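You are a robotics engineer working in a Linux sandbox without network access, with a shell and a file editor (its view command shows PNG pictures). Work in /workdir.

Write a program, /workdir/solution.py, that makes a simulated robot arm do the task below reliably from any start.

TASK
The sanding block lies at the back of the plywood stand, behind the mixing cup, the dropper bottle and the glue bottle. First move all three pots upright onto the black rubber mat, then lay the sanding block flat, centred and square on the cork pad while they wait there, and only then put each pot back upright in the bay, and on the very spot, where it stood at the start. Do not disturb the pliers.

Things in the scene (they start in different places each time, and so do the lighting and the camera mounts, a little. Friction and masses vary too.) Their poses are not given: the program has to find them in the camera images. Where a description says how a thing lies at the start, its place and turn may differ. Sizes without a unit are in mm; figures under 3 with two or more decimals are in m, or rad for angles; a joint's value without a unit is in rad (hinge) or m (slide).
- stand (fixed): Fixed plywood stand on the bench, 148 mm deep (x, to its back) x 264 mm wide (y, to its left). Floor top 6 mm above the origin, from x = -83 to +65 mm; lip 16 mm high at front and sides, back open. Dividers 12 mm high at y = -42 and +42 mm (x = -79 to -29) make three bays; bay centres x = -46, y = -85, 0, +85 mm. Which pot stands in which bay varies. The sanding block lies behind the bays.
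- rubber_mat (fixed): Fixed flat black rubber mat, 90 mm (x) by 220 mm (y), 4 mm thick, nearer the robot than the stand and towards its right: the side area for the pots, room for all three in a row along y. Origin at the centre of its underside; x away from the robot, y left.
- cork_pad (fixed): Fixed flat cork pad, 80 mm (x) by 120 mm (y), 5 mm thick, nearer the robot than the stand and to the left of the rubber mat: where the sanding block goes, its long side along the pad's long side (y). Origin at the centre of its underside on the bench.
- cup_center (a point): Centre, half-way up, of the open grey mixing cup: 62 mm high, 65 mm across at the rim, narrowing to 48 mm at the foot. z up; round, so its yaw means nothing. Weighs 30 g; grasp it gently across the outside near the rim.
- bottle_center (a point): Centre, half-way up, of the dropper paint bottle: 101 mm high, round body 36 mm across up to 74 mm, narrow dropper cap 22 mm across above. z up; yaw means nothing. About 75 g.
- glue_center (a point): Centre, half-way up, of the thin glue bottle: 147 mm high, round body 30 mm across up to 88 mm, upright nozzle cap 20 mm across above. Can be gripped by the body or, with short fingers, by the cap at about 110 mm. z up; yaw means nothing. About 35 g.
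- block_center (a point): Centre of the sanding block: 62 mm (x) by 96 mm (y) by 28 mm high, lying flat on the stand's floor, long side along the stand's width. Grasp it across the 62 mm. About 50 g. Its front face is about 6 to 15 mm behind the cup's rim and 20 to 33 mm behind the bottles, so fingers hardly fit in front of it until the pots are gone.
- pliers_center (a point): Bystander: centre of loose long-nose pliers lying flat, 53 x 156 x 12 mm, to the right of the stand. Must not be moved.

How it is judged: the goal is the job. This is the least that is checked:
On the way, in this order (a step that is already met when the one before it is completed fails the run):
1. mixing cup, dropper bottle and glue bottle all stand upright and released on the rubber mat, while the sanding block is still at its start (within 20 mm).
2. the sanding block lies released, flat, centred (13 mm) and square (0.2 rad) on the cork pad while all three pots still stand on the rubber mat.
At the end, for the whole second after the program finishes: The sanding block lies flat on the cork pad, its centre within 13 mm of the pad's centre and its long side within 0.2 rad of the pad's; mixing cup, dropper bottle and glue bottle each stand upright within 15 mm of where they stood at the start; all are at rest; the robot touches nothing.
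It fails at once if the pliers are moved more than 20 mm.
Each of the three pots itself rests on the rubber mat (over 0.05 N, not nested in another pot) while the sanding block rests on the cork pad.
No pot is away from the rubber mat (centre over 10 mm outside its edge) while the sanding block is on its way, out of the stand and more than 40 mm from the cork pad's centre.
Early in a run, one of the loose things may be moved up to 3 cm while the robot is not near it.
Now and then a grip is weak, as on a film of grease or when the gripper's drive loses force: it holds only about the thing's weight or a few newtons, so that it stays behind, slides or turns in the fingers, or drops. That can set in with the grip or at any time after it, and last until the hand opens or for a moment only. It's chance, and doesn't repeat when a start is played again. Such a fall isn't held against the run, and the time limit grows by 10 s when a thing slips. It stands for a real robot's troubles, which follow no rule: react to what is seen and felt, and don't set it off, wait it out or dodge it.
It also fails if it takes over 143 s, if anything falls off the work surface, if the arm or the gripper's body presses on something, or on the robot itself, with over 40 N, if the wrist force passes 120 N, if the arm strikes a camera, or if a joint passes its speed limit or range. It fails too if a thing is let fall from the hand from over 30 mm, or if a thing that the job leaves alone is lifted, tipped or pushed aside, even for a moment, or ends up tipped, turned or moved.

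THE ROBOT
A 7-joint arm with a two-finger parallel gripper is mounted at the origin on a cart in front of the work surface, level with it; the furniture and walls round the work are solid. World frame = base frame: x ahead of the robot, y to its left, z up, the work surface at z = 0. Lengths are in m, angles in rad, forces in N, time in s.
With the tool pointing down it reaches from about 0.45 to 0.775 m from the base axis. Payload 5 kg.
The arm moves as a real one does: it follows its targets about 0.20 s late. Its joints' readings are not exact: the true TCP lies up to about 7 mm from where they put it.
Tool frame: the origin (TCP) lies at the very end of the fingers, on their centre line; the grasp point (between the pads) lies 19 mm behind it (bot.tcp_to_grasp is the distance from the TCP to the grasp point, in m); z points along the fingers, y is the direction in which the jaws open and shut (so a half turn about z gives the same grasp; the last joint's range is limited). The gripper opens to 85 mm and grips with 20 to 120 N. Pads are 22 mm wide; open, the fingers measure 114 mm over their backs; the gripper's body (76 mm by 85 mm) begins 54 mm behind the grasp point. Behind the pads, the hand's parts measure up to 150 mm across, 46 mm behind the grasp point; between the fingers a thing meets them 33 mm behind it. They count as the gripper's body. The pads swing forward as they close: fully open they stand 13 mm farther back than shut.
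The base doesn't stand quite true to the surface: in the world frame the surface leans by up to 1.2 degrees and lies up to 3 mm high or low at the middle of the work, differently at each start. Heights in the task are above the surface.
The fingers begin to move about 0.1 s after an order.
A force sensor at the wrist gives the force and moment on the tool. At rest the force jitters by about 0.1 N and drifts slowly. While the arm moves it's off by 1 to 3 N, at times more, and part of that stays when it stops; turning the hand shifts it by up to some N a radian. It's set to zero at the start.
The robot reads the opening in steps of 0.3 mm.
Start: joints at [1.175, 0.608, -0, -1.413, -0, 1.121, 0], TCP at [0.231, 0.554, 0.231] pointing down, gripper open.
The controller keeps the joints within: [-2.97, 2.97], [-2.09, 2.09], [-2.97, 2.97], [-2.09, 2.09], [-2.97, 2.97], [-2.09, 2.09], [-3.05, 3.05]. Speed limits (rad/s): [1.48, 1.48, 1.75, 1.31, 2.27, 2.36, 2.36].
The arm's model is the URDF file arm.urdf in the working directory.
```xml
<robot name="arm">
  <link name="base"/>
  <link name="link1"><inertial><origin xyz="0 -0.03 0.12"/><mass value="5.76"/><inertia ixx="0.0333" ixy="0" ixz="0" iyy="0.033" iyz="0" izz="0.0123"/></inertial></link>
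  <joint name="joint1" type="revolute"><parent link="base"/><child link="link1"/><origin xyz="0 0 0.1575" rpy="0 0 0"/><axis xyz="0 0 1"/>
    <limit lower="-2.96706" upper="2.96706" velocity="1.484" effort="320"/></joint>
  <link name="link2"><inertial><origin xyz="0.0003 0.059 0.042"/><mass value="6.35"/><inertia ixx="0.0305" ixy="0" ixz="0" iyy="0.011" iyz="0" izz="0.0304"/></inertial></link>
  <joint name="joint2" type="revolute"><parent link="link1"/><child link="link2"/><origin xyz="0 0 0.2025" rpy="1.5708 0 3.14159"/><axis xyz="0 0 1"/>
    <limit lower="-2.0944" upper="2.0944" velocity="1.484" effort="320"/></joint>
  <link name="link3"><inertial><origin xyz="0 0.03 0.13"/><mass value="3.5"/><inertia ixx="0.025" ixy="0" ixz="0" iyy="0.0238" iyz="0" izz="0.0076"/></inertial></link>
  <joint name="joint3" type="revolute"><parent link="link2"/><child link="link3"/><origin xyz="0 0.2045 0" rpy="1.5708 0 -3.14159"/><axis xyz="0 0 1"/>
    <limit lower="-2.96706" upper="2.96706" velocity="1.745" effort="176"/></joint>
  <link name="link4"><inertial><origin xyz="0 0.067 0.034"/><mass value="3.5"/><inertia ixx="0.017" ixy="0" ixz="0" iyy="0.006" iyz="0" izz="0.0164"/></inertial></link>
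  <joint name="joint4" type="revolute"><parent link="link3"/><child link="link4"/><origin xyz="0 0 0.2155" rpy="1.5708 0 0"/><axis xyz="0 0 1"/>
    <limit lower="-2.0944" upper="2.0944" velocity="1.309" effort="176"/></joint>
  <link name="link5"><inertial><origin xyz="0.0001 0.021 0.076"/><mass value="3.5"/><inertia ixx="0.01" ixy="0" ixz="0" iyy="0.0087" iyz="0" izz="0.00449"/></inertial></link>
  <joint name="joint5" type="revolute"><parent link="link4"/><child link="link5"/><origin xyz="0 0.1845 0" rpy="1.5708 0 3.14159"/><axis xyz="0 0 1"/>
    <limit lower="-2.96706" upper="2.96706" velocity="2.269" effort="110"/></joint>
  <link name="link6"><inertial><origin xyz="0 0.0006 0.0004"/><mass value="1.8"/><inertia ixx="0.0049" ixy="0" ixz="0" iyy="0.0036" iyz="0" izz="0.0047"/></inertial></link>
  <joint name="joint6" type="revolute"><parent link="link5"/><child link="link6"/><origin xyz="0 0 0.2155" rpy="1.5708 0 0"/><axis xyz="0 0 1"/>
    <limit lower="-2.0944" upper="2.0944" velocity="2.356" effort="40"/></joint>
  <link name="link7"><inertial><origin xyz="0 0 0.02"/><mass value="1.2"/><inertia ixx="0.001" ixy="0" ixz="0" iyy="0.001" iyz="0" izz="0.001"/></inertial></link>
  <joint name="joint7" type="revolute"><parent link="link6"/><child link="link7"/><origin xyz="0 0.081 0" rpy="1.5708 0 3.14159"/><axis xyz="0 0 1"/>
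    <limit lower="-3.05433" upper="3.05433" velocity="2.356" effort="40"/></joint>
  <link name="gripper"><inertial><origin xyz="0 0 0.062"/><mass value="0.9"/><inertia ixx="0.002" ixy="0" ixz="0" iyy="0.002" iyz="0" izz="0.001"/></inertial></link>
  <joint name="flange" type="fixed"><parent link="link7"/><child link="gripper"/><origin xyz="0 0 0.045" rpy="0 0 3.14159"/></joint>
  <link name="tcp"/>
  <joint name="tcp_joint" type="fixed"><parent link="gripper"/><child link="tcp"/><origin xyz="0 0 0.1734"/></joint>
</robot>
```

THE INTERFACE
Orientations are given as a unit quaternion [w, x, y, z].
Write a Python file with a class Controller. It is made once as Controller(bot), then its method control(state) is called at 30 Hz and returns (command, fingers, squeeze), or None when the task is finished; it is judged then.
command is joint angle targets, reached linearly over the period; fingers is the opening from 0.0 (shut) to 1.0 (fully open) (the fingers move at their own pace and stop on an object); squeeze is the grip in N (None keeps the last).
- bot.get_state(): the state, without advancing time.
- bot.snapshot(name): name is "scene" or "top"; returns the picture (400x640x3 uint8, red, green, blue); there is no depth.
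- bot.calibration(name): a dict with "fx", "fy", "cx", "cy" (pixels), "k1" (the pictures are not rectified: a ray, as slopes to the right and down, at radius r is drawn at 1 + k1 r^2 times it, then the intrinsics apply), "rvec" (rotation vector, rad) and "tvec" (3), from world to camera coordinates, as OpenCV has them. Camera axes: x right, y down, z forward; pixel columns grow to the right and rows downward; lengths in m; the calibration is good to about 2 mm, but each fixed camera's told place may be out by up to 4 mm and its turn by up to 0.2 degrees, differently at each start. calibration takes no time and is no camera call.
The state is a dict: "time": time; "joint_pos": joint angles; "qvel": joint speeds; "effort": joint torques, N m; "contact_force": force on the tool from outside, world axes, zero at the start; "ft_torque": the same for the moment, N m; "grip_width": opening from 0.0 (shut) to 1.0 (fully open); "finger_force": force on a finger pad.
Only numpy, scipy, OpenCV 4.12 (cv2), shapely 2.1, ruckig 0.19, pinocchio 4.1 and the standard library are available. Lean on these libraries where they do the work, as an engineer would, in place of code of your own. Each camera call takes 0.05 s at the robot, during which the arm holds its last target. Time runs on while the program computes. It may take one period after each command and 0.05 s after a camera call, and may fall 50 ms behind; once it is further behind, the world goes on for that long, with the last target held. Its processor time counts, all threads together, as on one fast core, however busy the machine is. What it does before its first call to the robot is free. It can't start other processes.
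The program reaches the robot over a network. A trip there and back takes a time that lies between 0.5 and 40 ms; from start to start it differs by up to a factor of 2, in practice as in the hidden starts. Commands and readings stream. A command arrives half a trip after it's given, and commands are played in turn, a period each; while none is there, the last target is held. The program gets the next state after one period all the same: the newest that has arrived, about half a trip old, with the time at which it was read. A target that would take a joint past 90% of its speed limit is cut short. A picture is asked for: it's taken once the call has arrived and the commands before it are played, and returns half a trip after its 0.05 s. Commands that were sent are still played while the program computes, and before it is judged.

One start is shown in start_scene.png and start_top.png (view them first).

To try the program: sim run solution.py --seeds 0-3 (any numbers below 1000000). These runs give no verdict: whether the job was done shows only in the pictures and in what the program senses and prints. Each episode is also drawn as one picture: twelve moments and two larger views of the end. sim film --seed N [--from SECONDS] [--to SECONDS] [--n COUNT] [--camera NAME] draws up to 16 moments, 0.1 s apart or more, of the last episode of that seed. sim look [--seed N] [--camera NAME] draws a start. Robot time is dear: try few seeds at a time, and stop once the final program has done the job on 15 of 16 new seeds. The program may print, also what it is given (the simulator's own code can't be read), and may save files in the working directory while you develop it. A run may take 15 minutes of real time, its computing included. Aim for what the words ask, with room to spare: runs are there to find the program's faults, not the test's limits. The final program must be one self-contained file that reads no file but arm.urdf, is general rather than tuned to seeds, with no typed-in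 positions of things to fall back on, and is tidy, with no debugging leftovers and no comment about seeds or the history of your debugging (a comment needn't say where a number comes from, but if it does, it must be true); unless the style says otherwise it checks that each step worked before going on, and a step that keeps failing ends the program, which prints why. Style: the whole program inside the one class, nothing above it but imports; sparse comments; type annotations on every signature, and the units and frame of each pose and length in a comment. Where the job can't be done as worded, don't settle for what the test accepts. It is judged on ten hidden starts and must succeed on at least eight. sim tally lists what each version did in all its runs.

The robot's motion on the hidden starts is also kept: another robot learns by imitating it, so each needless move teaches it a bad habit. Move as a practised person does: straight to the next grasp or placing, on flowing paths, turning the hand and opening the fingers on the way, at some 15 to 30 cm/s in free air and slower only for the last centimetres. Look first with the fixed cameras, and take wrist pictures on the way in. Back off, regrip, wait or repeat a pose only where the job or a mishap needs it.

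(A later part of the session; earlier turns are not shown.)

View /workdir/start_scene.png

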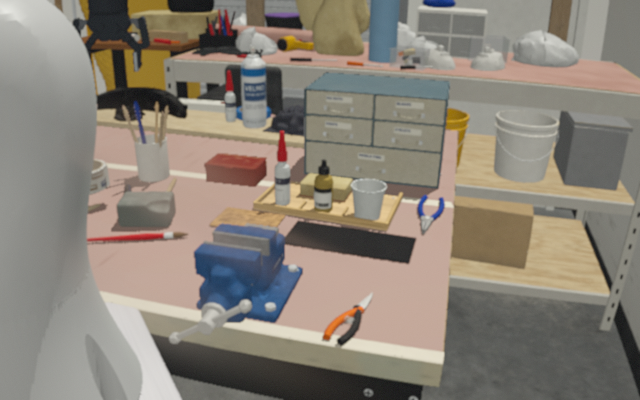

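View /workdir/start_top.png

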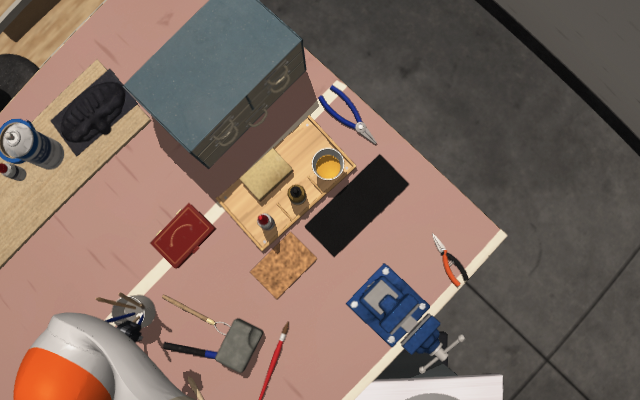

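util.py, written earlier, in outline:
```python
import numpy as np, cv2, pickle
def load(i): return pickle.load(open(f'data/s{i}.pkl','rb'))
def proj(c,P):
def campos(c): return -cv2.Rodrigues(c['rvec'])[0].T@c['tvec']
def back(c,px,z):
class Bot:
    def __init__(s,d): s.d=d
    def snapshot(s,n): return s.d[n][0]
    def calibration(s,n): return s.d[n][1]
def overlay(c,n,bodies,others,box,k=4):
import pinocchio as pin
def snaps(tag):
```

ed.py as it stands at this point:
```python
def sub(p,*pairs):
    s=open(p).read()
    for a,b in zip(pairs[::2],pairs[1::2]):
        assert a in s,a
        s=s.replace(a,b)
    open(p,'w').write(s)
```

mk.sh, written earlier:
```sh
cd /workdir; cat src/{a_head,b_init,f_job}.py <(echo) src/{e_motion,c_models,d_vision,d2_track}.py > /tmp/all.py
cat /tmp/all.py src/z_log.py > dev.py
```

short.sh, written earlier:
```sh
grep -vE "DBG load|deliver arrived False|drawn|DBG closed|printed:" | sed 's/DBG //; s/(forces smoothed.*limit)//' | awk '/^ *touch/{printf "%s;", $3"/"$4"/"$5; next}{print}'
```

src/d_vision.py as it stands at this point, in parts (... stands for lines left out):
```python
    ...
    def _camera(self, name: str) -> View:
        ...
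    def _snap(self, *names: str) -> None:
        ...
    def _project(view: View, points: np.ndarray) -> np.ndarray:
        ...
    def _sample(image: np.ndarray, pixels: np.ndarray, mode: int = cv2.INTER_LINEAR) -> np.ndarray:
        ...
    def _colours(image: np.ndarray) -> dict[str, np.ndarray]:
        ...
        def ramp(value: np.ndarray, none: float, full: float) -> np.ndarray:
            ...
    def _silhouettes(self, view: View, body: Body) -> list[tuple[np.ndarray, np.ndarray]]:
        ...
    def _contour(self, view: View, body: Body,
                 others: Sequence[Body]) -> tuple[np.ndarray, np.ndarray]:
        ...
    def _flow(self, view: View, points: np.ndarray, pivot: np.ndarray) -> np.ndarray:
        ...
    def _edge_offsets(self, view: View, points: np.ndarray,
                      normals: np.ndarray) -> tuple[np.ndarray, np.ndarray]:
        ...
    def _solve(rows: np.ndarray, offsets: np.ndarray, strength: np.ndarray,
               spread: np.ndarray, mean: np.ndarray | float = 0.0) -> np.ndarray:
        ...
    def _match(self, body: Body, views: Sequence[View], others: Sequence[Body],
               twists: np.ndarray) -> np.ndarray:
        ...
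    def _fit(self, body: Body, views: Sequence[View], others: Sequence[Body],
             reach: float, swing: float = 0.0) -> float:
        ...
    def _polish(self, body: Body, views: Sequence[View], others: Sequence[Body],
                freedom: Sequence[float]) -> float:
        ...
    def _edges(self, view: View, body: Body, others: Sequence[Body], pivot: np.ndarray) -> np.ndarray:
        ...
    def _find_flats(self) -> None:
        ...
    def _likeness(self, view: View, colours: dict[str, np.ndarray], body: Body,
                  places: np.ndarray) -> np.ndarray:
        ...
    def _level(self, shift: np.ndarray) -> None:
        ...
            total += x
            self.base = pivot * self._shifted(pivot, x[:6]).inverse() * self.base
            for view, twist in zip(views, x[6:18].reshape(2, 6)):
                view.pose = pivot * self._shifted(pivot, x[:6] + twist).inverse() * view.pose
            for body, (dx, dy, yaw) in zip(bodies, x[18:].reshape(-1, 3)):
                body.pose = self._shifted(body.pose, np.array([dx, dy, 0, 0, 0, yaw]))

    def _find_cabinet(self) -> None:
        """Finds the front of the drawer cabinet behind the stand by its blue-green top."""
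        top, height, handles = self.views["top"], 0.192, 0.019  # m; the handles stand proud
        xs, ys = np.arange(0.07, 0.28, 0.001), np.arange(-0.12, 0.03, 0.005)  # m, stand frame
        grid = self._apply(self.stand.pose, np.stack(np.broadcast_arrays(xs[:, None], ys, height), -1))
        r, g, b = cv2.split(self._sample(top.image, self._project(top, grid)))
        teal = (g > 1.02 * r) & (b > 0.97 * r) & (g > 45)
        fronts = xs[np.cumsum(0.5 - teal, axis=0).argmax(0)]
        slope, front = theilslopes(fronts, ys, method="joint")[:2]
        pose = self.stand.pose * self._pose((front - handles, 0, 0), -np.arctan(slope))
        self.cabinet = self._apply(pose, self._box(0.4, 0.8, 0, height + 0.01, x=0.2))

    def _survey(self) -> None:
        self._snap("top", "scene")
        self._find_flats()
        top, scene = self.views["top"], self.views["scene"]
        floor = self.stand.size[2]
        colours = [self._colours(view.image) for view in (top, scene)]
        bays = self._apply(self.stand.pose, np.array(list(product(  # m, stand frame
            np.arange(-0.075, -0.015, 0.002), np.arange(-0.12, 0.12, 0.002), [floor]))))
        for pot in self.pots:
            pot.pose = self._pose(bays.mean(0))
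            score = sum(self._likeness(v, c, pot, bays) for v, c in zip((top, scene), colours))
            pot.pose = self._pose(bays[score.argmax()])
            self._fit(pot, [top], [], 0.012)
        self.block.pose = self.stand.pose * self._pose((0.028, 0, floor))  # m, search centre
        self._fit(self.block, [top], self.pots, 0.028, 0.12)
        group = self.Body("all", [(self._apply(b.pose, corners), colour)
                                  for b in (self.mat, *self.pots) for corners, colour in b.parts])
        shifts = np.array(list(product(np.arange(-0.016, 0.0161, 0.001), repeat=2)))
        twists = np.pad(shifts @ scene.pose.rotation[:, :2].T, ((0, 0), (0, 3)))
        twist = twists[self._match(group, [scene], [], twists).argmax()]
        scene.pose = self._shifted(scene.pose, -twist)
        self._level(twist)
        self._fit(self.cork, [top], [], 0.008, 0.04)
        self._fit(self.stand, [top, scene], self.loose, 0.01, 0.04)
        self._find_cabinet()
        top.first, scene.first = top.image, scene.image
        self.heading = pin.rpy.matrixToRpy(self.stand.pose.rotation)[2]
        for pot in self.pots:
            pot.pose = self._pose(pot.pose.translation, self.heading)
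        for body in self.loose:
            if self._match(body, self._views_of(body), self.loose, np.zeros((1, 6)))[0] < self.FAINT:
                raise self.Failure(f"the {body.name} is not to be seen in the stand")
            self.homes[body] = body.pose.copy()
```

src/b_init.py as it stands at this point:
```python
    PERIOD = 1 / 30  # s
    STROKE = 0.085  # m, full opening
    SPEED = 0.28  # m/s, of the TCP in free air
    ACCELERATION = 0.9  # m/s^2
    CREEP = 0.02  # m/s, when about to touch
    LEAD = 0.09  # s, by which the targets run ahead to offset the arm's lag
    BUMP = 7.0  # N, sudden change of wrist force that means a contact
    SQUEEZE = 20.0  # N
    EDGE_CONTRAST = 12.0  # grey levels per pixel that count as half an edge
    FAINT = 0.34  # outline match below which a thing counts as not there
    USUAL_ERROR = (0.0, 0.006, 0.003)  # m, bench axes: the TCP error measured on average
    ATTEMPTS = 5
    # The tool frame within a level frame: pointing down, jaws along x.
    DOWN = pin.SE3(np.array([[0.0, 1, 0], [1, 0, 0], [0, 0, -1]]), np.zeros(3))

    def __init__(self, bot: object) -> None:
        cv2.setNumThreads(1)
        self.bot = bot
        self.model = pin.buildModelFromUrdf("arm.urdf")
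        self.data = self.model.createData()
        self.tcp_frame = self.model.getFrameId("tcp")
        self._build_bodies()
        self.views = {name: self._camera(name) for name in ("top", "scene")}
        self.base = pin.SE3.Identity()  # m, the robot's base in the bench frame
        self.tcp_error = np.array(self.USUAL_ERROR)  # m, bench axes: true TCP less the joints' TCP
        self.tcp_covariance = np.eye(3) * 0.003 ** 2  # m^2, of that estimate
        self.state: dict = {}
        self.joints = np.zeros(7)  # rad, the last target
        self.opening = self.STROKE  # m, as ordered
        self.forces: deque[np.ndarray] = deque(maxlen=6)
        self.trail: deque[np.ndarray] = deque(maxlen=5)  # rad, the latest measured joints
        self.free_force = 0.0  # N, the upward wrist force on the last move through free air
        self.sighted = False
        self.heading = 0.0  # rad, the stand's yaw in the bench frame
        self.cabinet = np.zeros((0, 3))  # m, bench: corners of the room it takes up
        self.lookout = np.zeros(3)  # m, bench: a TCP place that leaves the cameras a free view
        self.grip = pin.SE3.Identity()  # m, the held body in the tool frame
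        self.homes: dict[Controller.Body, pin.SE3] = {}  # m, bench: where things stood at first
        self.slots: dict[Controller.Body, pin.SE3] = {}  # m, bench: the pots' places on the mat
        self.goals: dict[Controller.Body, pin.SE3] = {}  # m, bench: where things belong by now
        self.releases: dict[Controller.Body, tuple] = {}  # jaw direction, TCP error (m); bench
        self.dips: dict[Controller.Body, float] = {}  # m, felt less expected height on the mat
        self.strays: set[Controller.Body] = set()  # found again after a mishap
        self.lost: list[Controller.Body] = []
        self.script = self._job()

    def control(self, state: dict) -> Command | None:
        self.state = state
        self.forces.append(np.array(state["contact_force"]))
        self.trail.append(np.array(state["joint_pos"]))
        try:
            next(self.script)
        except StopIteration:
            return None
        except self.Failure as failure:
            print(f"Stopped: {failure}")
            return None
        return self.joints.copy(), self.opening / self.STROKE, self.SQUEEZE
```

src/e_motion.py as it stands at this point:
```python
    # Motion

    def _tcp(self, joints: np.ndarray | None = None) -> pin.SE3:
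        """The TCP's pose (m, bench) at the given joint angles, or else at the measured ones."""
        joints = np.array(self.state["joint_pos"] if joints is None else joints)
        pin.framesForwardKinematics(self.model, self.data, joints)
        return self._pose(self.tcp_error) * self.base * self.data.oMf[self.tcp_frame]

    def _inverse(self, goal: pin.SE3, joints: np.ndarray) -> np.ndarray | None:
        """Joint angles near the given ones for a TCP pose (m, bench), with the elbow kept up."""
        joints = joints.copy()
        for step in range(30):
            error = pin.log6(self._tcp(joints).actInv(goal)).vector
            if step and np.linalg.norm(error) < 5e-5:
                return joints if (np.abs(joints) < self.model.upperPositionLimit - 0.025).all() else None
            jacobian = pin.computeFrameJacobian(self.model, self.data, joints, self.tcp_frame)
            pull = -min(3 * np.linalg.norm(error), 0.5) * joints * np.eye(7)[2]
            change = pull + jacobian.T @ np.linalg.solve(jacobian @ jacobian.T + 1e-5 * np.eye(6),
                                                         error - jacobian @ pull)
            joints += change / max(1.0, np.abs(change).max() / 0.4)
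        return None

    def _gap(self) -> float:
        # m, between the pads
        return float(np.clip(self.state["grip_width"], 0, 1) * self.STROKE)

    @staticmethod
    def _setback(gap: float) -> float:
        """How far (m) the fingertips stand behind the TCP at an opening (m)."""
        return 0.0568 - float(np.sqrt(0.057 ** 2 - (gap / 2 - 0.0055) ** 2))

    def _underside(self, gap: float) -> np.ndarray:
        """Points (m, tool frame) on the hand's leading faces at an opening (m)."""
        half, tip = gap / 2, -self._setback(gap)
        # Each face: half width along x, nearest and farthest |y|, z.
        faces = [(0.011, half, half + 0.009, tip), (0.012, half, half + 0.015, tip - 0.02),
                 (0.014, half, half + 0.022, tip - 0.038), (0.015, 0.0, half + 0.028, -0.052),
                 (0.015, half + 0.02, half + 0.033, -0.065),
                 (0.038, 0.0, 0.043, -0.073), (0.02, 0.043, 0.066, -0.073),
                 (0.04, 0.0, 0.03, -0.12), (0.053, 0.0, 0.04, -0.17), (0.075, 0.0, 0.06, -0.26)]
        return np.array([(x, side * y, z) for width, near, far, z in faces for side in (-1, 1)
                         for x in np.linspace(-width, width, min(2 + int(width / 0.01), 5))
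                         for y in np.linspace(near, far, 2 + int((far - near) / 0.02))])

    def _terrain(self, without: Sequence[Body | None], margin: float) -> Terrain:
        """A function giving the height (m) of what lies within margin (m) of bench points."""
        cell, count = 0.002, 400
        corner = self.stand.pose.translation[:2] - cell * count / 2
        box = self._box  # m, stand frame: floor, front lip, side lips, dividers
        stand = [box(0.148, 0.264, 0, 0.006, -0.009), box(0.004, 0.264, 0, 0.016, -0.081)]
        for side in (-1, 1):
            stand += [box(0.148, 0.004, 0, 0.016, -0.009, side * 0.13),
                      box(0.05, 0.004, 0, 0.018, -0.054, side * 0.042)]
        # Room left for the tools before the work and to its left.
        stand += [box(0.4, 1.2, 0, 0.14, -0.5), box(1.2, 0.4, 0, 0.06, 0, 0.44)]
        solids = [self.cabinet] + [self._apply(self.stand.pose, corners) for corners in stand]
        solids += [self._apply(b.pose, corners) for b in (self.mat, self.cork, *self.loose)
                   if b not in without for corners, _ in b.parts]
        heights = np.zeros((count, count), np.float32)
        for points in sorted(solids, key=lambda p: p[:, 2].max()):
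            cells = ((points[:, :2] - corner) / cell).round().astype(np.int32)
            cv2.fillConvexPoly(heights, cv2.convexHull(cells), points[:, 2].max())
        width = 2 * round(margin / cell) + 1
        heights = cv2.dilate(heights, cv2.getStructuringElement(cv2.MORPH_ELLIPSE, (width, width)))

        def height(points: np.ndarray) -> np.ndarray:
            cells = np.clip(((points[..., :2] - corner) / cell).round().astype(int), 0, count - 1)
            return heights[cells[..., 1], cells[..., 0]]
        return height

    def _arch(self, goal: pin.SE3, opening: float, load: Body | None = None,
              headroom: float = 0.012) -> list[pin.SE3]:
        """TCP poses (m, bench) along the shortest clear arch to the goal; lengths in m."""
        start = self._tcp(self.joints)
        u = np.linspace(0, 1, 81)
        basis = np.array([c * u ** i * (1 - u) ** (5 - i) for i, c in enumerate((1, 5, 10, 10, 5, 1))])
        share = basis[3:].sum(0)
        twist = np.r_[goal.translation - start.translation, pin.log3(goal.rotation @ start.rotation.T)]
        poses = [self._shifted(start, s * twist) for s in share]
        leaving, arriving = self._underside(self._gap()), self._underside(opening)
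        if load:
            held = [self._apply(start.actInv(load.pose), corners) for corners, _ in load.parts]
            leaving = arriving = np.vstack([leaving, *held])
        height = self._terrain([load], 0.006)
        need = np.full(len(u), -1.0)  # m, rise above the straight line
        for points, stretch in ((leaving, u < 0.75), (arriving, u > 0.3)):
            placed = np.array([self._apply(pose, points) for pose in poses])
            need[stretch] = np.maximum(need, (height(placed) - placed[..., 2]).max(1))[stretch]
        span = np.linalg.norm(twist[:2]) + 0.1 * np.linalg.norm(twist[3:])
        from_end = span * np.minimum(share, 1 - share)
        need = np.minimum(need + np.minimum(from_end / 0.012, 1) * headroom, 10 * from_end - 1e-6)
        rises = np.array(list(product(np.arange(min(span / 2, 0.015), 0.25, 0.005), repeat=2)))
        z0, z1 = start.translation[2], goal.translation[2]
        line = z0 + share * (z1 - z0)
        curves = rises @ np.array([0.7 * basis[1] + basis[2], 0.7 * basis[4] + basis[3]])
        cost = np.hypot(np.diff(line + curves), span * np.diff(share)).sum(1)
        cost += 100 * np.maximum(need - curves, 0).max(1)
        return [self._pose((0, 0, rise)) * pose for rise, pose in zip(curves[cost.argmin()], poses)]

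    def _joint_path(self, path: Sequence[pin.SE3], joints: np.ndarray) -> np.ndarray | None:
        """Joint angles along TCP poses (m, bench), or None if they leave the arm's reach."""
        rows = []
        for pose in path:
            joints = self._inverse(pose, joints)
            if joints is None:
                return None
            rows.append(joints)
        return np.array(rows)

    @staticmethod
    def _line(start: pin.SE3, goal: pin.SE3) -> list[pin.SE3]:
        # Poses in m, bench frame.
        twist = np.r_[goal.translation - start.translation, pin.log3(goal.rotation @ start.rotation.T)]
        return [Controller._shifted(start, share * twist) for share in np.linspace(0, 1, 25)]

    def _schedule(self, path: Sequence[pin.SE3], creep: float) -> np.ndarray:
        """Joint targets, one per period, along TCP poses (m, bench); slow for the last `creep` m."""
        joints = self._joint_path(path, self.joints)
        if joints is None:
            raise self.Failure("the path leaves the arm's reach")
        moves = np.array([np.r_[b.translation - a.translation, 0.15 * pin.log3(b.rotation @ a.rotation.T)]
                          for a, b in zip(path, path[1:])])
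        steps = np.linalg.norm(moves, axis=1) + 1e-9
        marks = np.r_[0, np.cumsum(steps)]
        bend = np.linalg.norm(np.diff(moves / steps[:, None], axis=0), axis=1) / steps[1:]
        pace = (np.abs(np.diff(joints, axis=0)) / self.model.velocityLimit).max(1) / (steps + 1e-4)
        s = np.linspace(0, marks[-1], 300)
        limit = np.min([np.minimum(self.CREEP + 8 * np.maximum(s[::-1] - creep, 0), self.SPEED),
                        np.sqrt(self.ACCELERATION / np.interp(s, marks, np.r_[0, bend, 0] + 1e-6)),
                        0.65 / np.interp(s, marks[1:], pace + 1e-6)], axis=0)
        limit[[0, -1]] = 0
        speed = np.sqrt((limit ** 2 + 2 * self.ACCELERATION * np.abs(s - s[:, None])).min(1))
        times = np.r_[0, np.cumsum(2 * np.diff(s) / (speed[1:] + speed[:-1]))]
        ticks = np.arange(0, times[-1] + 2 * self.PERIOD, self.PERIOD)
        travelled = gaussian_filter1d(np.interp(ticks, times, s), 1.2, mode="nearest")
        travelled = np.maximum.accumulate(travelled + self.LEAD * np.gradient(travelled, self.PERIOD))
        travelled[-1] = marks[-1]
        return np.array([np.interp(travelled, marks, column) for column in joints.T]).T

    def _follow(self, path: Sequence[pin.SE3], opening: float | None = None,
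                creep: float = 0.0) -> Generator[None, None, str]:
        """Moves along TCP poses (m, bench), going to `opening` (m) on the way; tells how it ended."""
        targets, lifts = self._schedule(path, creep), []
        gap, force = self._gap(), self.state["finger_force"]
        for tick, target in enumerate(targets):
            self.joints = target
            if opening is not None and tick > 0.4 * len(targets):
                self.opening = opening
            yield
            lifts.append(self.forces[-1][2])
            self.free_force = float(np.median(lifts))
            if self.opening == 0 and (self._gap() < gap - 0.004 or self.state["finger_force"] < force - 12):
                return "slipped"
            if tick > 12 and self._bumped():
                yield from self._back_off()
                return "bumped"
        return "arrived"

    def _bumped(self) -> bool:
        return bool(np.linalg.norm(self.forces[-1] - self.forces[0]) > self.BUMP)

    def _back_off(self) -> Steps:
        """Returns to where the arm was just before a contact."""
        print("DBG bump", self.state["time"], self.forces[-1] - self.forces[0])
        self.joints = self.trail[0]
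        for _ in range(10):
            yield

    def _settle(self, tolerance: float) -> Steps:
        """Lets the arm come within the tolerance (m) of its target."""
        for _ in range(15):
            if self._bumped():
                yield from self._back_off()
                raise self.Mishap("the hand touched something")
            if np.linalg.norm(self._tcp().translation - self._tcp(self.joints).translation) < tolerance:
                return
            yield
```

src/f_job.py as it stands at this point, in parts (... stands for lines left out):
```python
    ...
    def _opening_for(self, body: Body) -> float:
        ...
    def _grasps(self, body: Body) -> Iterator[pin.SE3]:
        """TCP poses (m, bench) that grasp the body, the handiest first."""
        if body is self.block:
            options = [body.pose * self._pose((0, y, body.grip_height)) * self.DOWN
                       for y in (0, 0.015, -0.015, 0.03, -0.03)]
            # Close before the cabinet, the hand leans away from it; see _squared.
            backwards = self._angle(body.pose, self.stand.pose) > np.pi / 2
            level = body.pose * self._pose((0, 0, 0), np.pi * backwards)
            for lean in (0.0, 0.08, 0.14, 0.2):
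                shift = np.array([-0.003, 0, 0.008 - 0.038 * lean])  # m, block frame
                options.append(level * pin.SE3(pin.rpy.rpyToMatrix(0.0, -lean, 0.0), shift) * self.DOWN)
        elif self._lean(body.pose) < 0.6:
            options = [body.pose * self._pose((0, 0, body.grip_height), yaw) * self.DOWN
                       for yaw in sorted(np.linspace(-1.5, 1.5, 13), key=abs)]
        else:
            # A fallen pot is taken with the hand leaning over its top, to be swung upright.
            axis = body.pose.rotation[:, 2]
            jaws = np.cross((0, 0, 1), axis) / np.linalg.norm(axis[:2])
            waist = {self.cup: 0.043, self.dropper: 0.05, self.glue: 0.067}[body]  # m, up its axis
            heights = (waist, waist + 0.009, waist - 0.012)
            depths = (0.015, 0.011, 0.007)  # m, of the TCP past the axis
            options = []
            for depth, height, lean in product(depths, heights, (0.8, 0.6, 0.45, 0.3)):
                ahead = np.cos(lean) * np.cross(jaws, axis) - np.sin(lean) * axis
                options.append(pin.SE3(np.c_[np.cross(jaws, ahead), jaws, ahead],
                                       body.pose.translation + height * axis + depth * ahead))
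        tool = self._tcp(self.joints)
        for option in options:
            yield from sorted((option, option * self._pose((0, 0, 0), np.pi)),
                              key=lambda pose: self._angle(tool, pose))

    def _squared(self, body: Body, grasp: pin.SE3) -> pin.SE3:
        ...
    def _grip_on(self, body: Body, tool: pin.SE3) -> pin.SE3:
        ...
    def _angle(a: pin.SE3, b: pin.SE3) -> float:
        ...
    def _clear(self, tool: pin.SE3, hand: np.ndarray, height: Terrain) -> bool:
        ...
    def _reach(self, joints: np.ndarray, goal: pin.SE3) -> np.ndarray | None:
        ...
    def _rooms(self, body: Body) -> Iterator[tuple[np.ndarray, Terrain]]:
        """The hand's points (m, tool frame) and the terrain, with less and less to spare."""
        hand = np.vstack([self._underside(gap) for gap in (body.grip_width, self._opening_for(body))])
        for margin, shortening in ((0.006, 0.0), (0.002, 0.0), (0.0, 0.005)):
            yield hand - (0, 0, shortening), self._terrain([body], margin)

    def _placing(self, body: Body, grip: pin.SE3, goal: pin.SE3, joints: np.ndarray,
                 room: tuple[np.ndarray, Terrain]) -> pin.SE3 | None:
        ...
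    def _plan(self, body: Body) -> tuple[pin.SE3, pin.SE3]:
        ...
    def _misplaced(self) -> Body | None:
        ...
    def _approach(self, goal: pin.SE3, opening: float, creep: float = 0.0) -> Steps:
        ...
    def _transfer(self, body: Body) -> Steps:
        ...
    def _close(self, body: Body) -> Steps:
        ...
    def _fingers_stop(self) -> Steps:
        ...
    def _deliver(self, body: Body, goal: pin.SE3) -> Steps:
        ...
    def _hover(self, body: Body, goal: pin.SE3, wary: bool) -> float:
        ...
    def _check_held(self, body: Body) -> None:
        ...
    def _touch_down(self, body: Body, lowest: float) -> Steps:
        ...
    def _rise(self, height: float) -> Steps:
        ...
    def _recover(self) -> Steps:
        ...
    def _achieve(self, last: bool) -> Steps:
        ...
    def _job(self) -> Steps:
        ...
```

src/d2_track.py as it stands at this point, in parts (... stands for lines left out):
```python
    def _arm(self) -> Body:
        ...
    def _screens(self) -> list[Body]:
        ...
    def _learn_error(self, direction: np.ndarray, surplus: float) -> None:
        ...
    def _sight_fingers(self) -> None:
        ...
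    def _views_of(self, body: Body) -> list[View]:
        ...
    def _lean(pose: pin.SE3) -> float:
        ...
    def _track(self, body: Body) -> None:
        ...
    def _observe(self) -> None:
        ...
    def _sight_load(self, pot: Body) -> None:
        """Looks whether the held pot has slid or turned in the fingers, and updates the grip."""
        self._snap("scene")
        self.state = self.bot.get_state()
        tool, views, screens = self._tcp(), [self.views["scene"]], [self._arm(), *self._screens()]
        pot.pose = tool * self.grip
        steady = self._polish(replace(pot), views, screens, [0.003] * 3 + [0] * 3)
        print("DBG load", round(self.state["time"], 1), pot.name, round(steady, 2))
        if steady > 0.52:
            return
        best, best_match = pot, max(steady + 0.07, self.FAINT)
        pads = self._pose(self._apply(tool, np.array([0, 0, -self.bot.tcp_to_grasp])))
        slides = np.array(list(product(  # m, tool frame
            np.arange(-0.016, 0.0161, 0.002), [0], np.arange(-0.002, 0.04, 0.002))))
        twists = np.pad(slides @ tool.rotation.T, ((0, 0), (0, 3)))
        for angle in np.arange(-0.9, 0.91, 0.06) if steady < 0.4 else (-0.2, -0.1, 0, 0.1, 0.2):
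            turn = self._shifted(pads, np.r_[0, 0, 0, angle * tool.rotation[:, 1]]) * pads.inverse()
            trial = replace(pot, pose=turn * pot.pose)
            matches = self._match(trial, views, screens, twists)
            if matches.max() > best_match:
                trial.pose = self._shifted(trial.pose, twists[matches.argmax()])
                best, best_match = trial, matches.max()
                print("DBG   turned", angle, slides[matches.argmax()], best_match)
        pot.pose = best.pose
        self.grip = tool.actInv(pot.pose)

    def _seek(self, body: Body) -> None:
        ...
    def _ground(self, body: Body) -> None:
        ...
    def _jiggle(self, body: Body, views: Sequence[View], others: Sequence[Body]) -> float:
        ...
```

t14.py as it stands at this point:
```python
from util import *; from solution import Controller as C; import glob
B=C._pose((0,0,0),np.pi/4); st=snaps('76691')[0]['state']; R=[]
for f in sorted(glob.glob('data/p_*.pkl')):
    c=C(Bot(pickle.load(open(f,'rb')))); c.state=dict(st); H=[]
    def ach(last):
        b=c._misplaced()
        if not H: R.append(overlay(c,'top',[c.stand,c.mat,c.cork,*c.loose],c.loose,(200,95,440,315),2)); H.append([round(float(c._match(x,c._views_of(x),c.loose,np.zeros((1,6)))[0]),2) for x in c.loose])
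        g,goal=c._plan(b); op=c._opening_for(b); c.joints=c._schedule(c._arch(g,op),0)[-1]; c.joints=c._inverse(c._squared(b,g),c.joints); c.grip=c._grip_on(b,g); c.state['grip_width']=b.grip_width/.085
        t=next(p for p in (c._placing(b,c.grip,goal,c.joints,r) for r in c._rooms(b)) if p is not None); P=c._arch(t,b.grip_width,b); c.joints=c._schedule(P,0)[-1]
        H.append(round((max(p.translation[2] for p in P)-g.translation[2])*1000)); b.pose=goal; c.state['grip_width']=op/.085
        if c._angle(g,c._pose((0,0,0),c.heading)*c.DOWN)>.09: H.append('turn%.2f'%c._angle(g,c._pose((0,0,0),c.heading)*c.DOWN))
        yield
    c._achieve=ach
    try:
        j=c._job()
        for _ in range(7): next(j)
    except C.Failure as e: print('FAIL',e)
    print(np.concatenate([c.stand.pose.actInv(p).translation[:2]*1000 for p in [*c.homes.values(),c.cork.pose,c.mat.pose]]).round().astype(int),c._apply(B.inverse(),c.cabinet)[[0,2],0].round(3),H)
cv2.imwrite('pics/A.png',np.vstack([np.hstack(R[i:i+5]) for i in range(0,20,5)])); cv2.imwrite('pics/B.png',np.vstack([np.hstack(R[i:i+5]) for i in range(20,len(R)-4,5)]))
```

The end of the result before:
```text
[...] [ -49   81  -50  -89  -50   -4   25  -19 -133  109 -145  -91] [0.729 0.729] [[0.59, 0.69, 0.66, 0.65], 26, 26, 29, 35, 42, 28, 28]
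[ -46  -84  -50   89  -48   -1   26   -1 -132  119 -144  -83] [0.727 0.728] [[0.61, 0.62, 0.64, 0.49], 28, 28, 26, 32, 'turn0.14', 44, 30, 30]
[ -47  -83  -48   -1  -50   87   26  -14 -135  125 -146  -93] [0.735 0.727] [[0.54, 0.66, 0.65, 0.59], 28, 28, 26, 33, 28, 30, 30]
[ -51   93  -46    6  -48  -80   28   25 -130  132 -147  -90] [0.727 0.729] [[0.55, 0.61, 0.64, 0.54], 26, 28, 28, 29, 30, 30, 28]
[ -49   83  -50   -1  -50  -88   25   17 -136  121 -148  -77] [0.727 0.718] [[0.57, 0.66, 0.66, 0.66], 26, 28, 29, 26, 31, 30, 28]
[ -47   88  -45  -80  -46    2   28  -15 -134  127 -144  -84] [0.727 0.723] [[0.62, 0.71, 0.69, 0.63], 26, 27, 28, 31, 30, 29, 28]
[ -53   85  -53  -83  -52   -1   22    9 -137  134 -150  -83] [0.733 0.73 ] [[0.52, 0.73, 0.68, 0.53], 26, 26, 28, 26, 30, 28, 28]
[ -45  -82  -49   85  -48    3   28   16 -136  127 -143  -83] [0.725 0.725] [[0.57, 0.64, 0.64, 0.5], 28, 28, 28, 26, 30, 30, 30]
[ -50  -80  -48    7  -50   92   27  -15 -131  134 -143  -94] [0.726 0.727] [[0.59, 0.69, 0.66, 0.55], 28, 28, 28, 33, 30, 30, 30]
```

```bash
cd /workdir; grep -nE "DBG|seed" solution.py; md5sum solution.py; sim run solution.py --seeds 200-207 | sed 's/(forces smoothed.*limit)//' | grep -v printed:
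```

```text
538369bd6c56518bd0721a41f835971b  solution.py
seed 200: ran (32.52 s, 1.27 s of it while the program computed)
  peaks : {'wrist_N': 37.35, 'joint_speed': 0.62}
    Done: the block is on the cork pad and the pots are back in their places
seed 201: ran (32.18 s, 1.13 s of it while the program computed)
  peaks : {'wrist_N': 34.14, 'joint_speed': 0.65}
    Done: the block is on the cork pad and the pots are back in their places
seed 202: ran (32.98 s, 1.39 s of it while the program computed)
  peaks : {'wrist_N': 39.06, 'joint_speed': 0.65}
    The dropper bottle shifted in the fingers
    Done: the block is on the cork pad and the pots are back in their places
seed 203: ran (15.77 s, 0.67 s of it while the program computed)
  peaks : {'wrist_N': 19.14, 'joint_speed': 0.42}
    Stopped: the hand has no room to move the sanding block
seed 204: ran (33.57 s, 1.23 s of it while the program computed)
  peaks : {'wrist_N': 35.91, 'joint_speed': 0.64}
    Done: the block is on the cork pad and the pots are back in their places
seed 205: ran (32.64 s, 1.2 s of it while the program computed)
  peaks : {'wrist_N': 38.05, 'joint_speed': 0.65}
    Done: the block is on the cork pad and the pots are back in their places
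seed 206: ran (32.82 s, 1.32 s of it while the program computed)
  peaks : {'wrist_N': 20.1, 'joint_speed': 0.64}
    Done: the block is on the cork pad and the pots are back in their places
seed 207: ran (32.72 s, 1.17 s of it while the program computed)
  peaks : {'wrist_N': 42.91, 'joint_speed': 0.66}
    Done: the block is on the cork pad and the pots are back in their places
seed 200 drawn, picture: /workdir/pics/film_108_200.png
seed 201 drawn, picture: /workdir/pics/film_108_201.png
seed 202 drawn, picture: /workdir/pics/film_108_202.png
seed 203 drawn, picture: /workdir/pics/film_108_203.png
seed 204 drawn, picture: /workdir/pics/film_108_204.png
seed 205 drawn, picture: /workdir/pics/film_108_205.png
seed 206 drawn, picture: /workdir/pics/film_108_206.png
seed 207 drawn, picture: /workdir/pics/film_108_207.png
8 run
```

```bash
cd /workdir; sim run dev.py --seeds 202-203 | bash short.sh
```

View /workdir/pics/film_108_203.png

```text
seed 202: ran (33.16 s, 1.31 s of it while the program computed)
  peaks : {'wrist_N': 39.01, 'joint_speed': 0.65}
    tag 44644
    track 3.0 sanding block [68] 0.53 [1.3 3.2 0. ]
    fingers 0.46 [-0.2 -1.9]
    track 4.0 sanding block [74] 0.52 [-5.   0.9 -0. ]
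3.5/2.7/10.3;    track 6.4 sanding block [99] 0.53 [ 1.4 -4.5  0. ]
1.4/3.2/3.6;    track 10.3 mixing cup [0, 74] 0.62 [-4.3 -1.7 -0. ]
    track 11.9 sanding block [50] 0.48 [ 5.2 -1.5  0. ]
2.6/2.7/7.2;    track 14.2 sanding block [99] 0.52 [-5.3  1.8  0. ]
3.7/4.7/18.9;      turned 0.1 [-0.002  0.    -0.002] 0.5345451199278539
    deliver arrived 5.5 0.1
    The dropper bottle shifted in the fingers
3.3/11.2/6.7;    track 24.8 dropper bottle [63, 82] 0.67 [-0.9 -4.2 -0. ]
0.2/7.8/3.5;    track 26.7 dropper bottle [0, 85] 0.59 [ 2.8  1.2 -0. ]
1.9/7.3/7.4;    end [4.1 4.3 4.8] [('san', [-1.8, 0.3]), ('dro', [-0.9, -4.1]), ('mix', [0.9, 1.4]), ('glu', [-0.0, 0.0])]
    Done: the block is on the cork pad and the pots are back in their places
seed 203: ran (15.92 s, 0.67 s of it while the program computed)
  peaks : {'wrist_N': 18.96, 'joint_speed': 0.42}
    tag 93395
    fingers 0.54 [-1.2 -1.6]
    track 4.1 mixing cup [67, 64] 0.58 [3.3 0.8 0. ]
3.0/3.1/10.2;    track 6.4 dropper bottle [0, 54] 0.54 [ 5.2 -0.8  0. ]
    track 8.2 mixing cup [22, 65] 0.5 [-4.3 -0.8 -0. ]
    track 8.2 dropper bottle [63, 107] 0.65 [ 4.5 -1.2 -0. ]
2.3/2.9/6.8;1.6/3.5/4.2;    Stopped: the hand has no room to move the sanding block
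2 run
```

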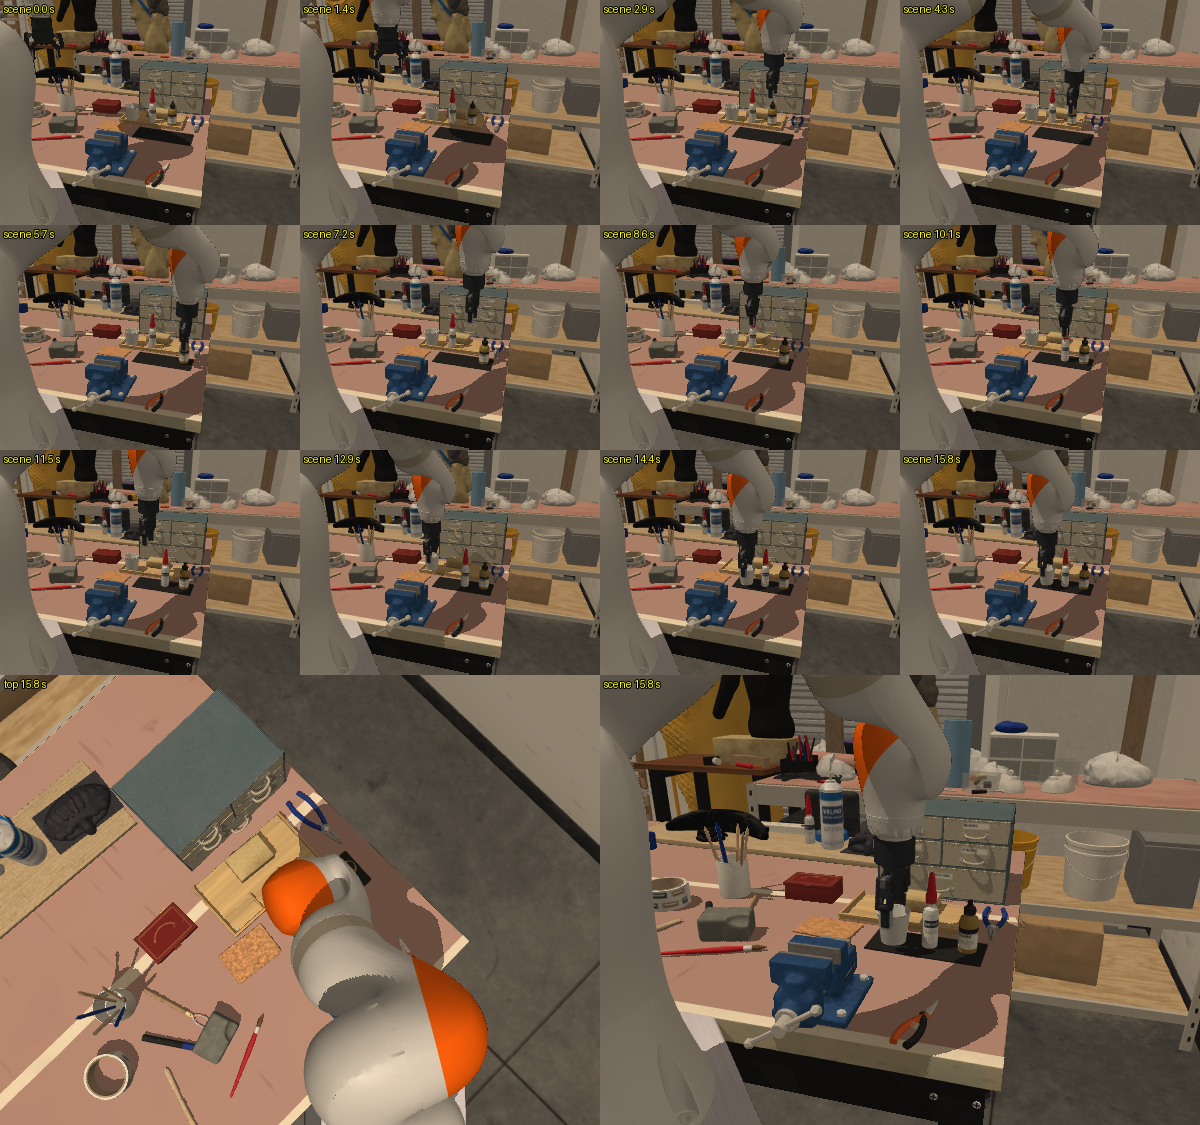

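```bash
cd /workdir; cat > t15.py <<'E'
from util import *; from dev import _Base as C
B=C._pose((0,0,0),np.pi/4); S=snaps('93395'); s=S[0]
c=C(Bot({k:(s['img'][k],s['cam'][k][0]) for k in s['cam']})); c._survey(); K=c._apply(B.inverse(),c.cabinet)[[0,2]]; cab=c.cabinet
print(K,B.actInv(c.block.pose).translation,c.stand.pose.actInv(c.block.pose).translation,c.stand.pose.actInv(c.cup.pose).translation)
xs=np.arange(.85,.55,-.0006);ys=np.arange(-.0,-.45,-.0006)
P=c._apply(B,np.stack(np.broadcast_arrays(xs[:,None],ys[None],0.),-1));o=c._sample(s['img']['top'],c._project(c.views['top'],P),cv2.INTER_CUBIC)[...,::-1].copy()
c=restore(C,S[-1]); c.cabinet=cab; print(B.actInv(c.block.pose).translation)
for hand,h in c._rooms(c.block):
  for g in list(c._grasps(c.block))[-4::2]:
    P=c._apply(g,hand); b=P[:,2]<h(P)+.002; print(np.c_[hand[b],c._apply(c.stand.pose.inverse(),P[b]),h(P)[b]][:8],c._apply(B.inverse(),P)[:,0].max())
S=snaps('44644')
for s in S:
    if 20.5<s['state']['time']<22 and len(s['img'])==1:
        c=restore(C,s); c.dropper.pose=pin.SE3(S[1]['poses']['dropper bottle']); p=c._project(c.views['scene'],c.dropper.pose.translation).astype(int)
        o=np.hstack([o,overlay(c,'scene',[c.dropper],[c._arm(),*c._screens()],(p[0]-35,p[1]-80,p[0]+35,p[1]+20),5)]); break
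cv2.imwrite('pics/A.png',o)
E
python3 t15.py
```

View /workdir/pics/A.png

```text
[[ 0.7331 -0.6144  0.    ]
 [ 0.7315  0.1856  0.    ]] [ 0.6766 -0.2167  0.006 ] [ 0.0249 -0.0048  0.006 ] [-0.048   0.0941  0.006 ]
[ 0.6765 -0.2168  0.006 ]
[[ 0.015   0.059  -0.052   0.0736  0.0077  0.0684  0.202 ]
 [ 0.      0.064  -0.065   0.076  -0.0074  0.082   0.202 ]
 [ 0.015   0.064  -0.065   0.0767  0.0076  0.082   0.202 ]
 [-0.02    0.066  -0.073   0.0759 -0.0274  0.0902  0.202 ]
 [-0.0067  0.066  -0.073   0.0765 -0.0141  0.0902  0.202 ]
 [ 0.0067  0.066  -0.073   0.0772 -0.0008  0.0902  0.202 ]
 [ 0.02    0.066  -0.073   0.0779  0.0125  0.0902  0.202 ]
 [ 0.012   0.0575 -0.0334  0.0746  0.0047  0.0498  0.202 ]] 0.7402858304689082
[[-0.011  -0.031  -0.0058 -0.0103 -0.0141  0.0059  0.006 ]
 [-0.011  -0.04   -0.0058 -0.0191 -0.0137  0.0042  0.006 ]
 [ 0.     -0.031  -0.0058 -0.0097 -0.0031  0.0059  0.006 ]
 [ 0.     -0.04   -0.0058 -0.0185 -0.0027  0.0042  0.006 ]
 [ 0.011  -0.031  -0.0058 -0.0092  0.0079  0.0059  0.006 ]
 [ 0.011  -0.04   -0.0058 -0.018   0.0083  0.0042  0.006 ]
 [ 0.02    0.066  -0.073   0.0729  0.0128  0.0911  0.202 ]
 [ 0.      0.0645 -0.0514  0.0747 -0.0074  0.0696  0.202 ]] 0.7356964439792297
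[[ 0.015   0.064  -0.065   0.0767  0.0076  0.082   0.202 ]
 [ 0.0067  0.066  -0.073   0.0772 -0.0008  0.0902  0.202 ]
 [ 0.02    0.066  -0.073   0.0779  0.0125  0.0902  0.202 ]
 [ 0.014   0.0645 -0.0514  0.0791  0.0064  0.0686  0.202 ]
 [-0.015   0.0705 -0.052   0.0835 -0.0228  0.07    0.202 ]
 [ 0.      0.0705 -0.052   0.0842 -0.0078  0.07    0.202 ]
 [ 0.015   0.0705 -0.052   0.085   0.0071  0.07    0.202 ]
 [-0.015   0.0755 -0.065   0.0866 -0.023   0.0836  0.202 ]] 0.7402858304689082
[[-0.011  -0.031  -0.0058 -0.0103 -0.0141  0.0059  0.006 ]
 [-0.011  -0.04   -0.0058 -0.0191 -0.0137  0.0042  0.006 ]
 [ 0.     -0.031  -0.0058 -0.0097 -0.0031  0.0059  0.006 ]
 [ 0.     -0.04   -0.0058 -0.0185 -0.0027  0.0042  0.006 ]
 [ 0.011  -0.031  -0.0058 -0.0092  0.0079  0.0059  0.006 ]
 [ 0.011  -0.04   -0.0058 -0.018   0.0083  0.0042  0.006 ]
 [-0.015   0.0705 -0.052   0.0797 -0.0226  0.0714  0.202 ]
 [ 0.      0.0705 -0.052   0.0805 -0.0076  0.0714  0.202 ]] 0.7356964439792297
[[ 0.014   0.0645 -0.0564  0.0784  0.0065  0.0736  0.202 ]
 [-0.015   0.0705 -0.057   0.0828 -0.0228  0.075   0.202 ]
 [ 0.      0.0705 -0.057   0.0835 -0.0078  0.075   0.202 ]
 [ 0.015   0.0705 -0.057   0.0843  0.0072  0.075   0.202 ]
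 [-0.015   0.0755 -0.07    0.0859 -0.0229  0.0885  0.202 ]
 [ 0.      0.0755 -0.07    0.0867 -0.008   0.0885  0.202 ]
 [ 0.015   0.0755 -0.07    0.0874  0.007   0.0885  0.202 ]] 0.7395911571311454
[[ 0.015   0.0705 -0.057   0.0802  0.0074  0.0763  0.202 ]
 [-0.015   0.0755 -0.07    0.081  -0.0227  0.09    0.202 ]
 [ 0.      0.0755 -0.07    0.0818 -0.0077  0.09    0.202 ]
 [ 0.015   0.0755 -0.07    0.0825  0.0073  0.09    0.202 ]] 0.7347074285950858
```

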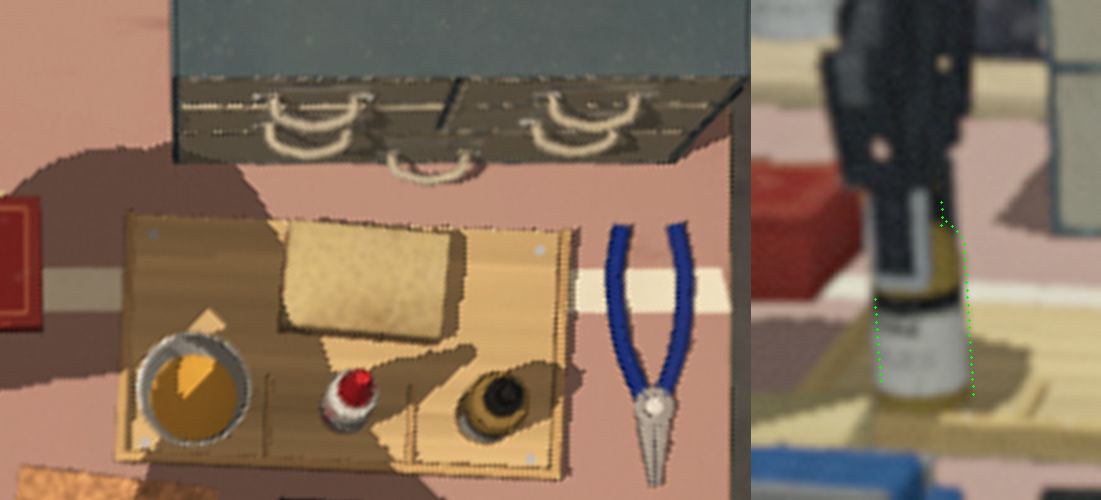

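```bash
cd /workdir; python3 - <<'E'
from ed import sub
p='src/d_vision.py'; s=open(p).read()
a=s.index('    def _find_cabinet'); b=s.index('    def _survey')
s=s[:a]+'''    def _find_cabinet(self) -> None:
        """Finds the drawer cabinet behind the stand by the edges of its blue-green top."""
        top, height = self.views["top"], 0.192  # m

        def teal(frame: pin.SE3, xs: np.ndarray, ys: np.ndarray) -> np.ndarray:
            # A grid (m) at the top's height, in the given frame (m, bench).
            grid = self._apply(frame, np.stack(np.broadcast_arrays(xs[:, None], ys, height), -1))
            r, g, b = cv2.split(self._sample(top.image, self._project(top, grid)))
            return (g > 1.02 * r) & (b > 0.97 * r) & (g > 45)

        xs, ys = np.arange(0.07, 0.28, 0.001), np.arange(-0.12, 0.03, 0.005)
        fronts = xs[np.cumsum(0.5 - teal(self.stand.pose, xs, ys), axis=0).argmax(0)]
        slope, front = theilslopes(fronts, ys, method="joint")[:2]
        edge = self.stand.pose * self._pose((front, 0, 0), -np.arctan(slope))
        xs, ys = np.arange(0.01, 0.05, 0.005), np.arange(-0.05, 0.2, 0.001)
        left = np.median(ys[np.cumsum(teal(edge, xs, ys) - 0.7, axis=1).argmax(1)])
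        # In m from the front left corner: the case, then the handles, which stand proud of it.
        solids = [self._box(0.4, 0.8, 0, height + 0.01, x=0.2, y=-0.1)]
        for y, z in ((-0.078, 0.165), (-0.149, 0.05), (-0.22, 0.165)):
            solids.append(np.vstack([self._box(0, 0.056, 0, z, 0, y), self._box(0, 0.04, 0, z, -0.019, y)]))
        self.cabinet = [self._apply(edge * self._pose((0, left, 0)), corners) for corners in solids]

'''+s[b:]
open(p,'w').write(s)
sub('src/b_init.py','self.cabinet = np.zeros((0, 3))  # m, bench: corners of the room it takes up','self.cabinet: list[np.ndarray] = []  # m, bench: corners of its case and handles')
sub('src/e_motion.py','[self.cabinet] +','self.cabinet +')
sub('src/f_job.py','''            options = [body.pose * self._pose((0, y, body.grip_height)) * self.DOWN
                       for y in (0, 0.015, -0.015, 0.03, -0.03)]
''','''            options = [body.pose * self._pose((0, 0, body.grip_height)) * self.DOWN]
''','for lean in (0.0, 0.08, 0.14, 0.2):','for y, lean in product((0, 0.015, -0.015, 0.03, -0.03), (0.0, 0.08, 0.14, 0.19)):','[-0.003, 0, 0.008 - 0.038 * lean]','[-0.003, y, body.grip_height - 0.038 * lean]',
'''        hand = np.vstack([self._underside(gap) for gap in (body.grip_width, self._opening_for(body))])
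''','''        hand = self._underside(self._opening_for(body))
        if body is not self.block:
            hand = np.vstack([hand, self._underside(body.grip_width)])
''')
sub('src/d2_track.py','steady + 0.07','steady + 0.12','(-0.2, -0.1, 0, 0.1, 0.2)','(-0.24, -0.16, 0, 0.16, 0.24)')
sub('t14.py','c._apply(B.inverse(),c.cabinet)[[0,2],0].round(3)','c._apply(B.inverse(),c.cabinet[1])[8:].mean(0)[:2].round(3)',"for f in sorted(glob.glob('data/p_*.pkl')):\n    c=C(Bot(pickle.load(open(f,'rb'))))","D=[pickle.load(open(f,'rb')) for f in sorted(glob.glob('data/p_*.pkl'))]+[{k:(s['img'][k],s['cam'][k][0]) for k in s['cam']} for s in (snaps(t)[0] for t in ('93395','76691','88811'))]\nfor d in D:\n    c=C(Bot(d))","H.append('turn%.2f'%c._angle(g,c._pose((0,0,0),c.heading)*c.DOWN))","H.append('lean%.2f off%.3f'%(g.rotation[2,1],c.grip.translation[0]))")
E
bash mk.sh; OMP_NUM_THREADS=1 python3 t14.py | cut -c62-
```

```text
 [ 0.73 -0.18] [[0.61, 0.71, 0.68, 0.59], 26, 29, 26, 35, 28, 31, 28]
 [ 0.73  -0.185] [[0.54, 0.66, 0.63, 0.49], 26, 29, 26, 33, 28, 31, 28]
 [ 0.727 -0.182] [[0.63, 0.72, 0.7, 0.62], 26, 29, 28, 29, 43, 31, 28]
 [ 0.724 -0.19 ] [[0.62, 0.67, 0.67, 0.59], 26, 28, 28, 26, 43, 30, 28]
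 [ 0.725 -0.183] [[0.59, 0.69, 0.65, 0.53], 26, 26, 28, 33, 30, 28, 28]
 [ 0.722 -0.185] [[0.52, 0.69, 0.65, 0.52], 26, 26, 26, 34, 28, 28, 28]
 [ 0.727 -0.186] [[0.65, 0.68, 0.67, 0.59], 28, 28, 26, 26, 28, 30, 30]
 [ 0.734 -0.183] [[0.62, 0.71, 0.68, 0.54], 28, 27, 28, 33, 30, 29, 30]
 [ 0.724 -0.185] [[0.55, 0.7, 0.66, 0.51], 26, 29, 26, 26, 28, 31, 28]
 [ 0.722 -0.182] [[0.57, 0.61, 0.64, 0.48], 28, 28, 26, 32, 'lean0.14 off-0.000', 28, 30, 30]
 [ 0.723 -0.184] [[0.58, 0.69, 0.7, 0.57], 26, 29, 28, 29, 30, 31, 28]
 [ 0.727 -0.186] [[0.59, 0.65, 0.65, 0.54], 26, 28, 26, 33, 28, 30, 28]
 [ 0.73  -0.182] [[0.59, 0.65, 0.65, 0.53], 26, 28, 28, 29, 30, 30, 28]
 [ 0.731 -0.184] [[0.64, 0.68, 0.66, 0.6], 28, 28, 27, 26, 29, 30, 30]
 [ 0.722 -0.181] [[0.59, 0.68, 0.68, 0.64], 26, 28, 28, 31, 45, 30, 28]
 [ 0.726 -0.186] [[0.59, 0.69, 0.7, 0.58], 26, 28, 29, 33, 31, 30, 28]
 [ 0.729 -0.183] [[0.58, 0.7, 0.66, 0.56], 26, 26, 28, 31, 30, 28, 28]
 [ 0.73  -0.183] [[0.6, 0.71, 0.7, 0.61], 26, 26, 28, 29, 30, 28, 28]
 [ 0.726 -0.182] [[0.57, 0.63, 0.62, 0.63], 26, 26, 26, 31, 28, 28, 28]
 [ 0.723 -0.18 ] [[0.59, 0.67, 0.67, 0.52], 28, 28, 26, 29, 28, 30, 30]
 [ 0.723 -0.187] [[0.66, 0.72, 0.67, 0.59], 28, 28, 28, 26, 30, 30, 30]
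 [ 0.725 -0.183] [[0.61, 0.67, 0.65, 0.55], 26, 28, 28, 31, 30, 30, 28]
 [ 0.722 -0.186] [[0.6, 0.66, 0.63, 0.56], 26, 28, 28, 30, 30, 30, 28]
 [ 0.732 -0.184] [[0.57, 0.63, 0.62, 0.57], 28, 28, 28, 29, 30, 30, 30]
 [ 0.731 -0.187] [[0.61, 0.72, 0.68, 0.63], 27, 26, 28, 33, 30, 28, 29]
 [ 0.726 -0.185] [[0.64, 0.68, 0.66, 0.51], 27, 26, 26, 26, 42, 28, 29]
 [ 0.729 -0.186] [[0.56, 0.67, 0.68, 0.52], 26, 28, 28, 26, 44, 30, 28]
 [ 0.727 -0.183] [[0.54, 0.68, 0.62, 0.52], 26, 28, 26, 31, 28, 30, 28]
 [ 0.726 -0.183] [[0.63, 0.66, 0.65, 0.59], 28, 26, 26, 26, 28, 28, 30]
 [ 0.725 -0.182] [[0.61, 0.65, 0.66, 0.53], 26, 28, 29, 33, 43, 30, 28]
 [ 0.727 -0.185] [[0.62, 0.69, 0.68, 0.53], 27, 27, 28, 29, 30, 29, 29]
 [ 0.729 -0.181] [[0.59, 0.69, 0.66, 0.65], 26, 26, 29, 35, 42, 28, 28]
 [ 0.727 -0.186] [[0.61, 0.62, 0.64, 0.49], 28, 28, 26, 32, 'lean0.14 off-0.000', 44, 30, 30]
 [ 0.731 -0.185] [[0.54, 0.66, 0.65, 0.59], 28, 28, 26, 33, 28, 30, 30]
 [ 0.728 -0.187] [[0.55, 0.61, 0.64, 0.54], 26, 28, 28, 29, 30, 30, 28]
 [ 0.722 -0.189] [[0.57, 0.66, 0.66, 0.66], 26, 28, 29, 26, 31, 30, 28]
 [ 0.725 -0.181] [[0.62, 0.71, 0.69, 0.63], 26, 27, 28, 31, 30, 29, 28]
 [ 0.732 -0.183] [[0.52, 0.73, 0.68, 0.53], 26, 26, 28, 26, 30, 28, 28]
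 [ 0.725 -0.187] [[0.57, 0.64, 0.64, 0.5], 28, 28, 28, 26, 30, 30, 30]
 [ 0.727 -0.186] [[0.59, 0.69, 0.66, 0.55], 28, 28, 28, 33, 30, 30, 30]
 [ 0.732 -0.184] [[0.53, 0.67, 0.65, 0.69], 26, 26, 28, 36, 'lean0.08 off0.015', 30, 28, 28]
 [ 0.73  -0.183] [[0.59, 0.71, 0.67, 0.5], 26, 26, 29, 34, 'lean0.19 off-0.000', 31, 28, 28]
 [ 0.73  -0.187] [[0.58, 0.68, 0.64, 0.54], 27, 27, 28, 26, 30, 29, 29]
```

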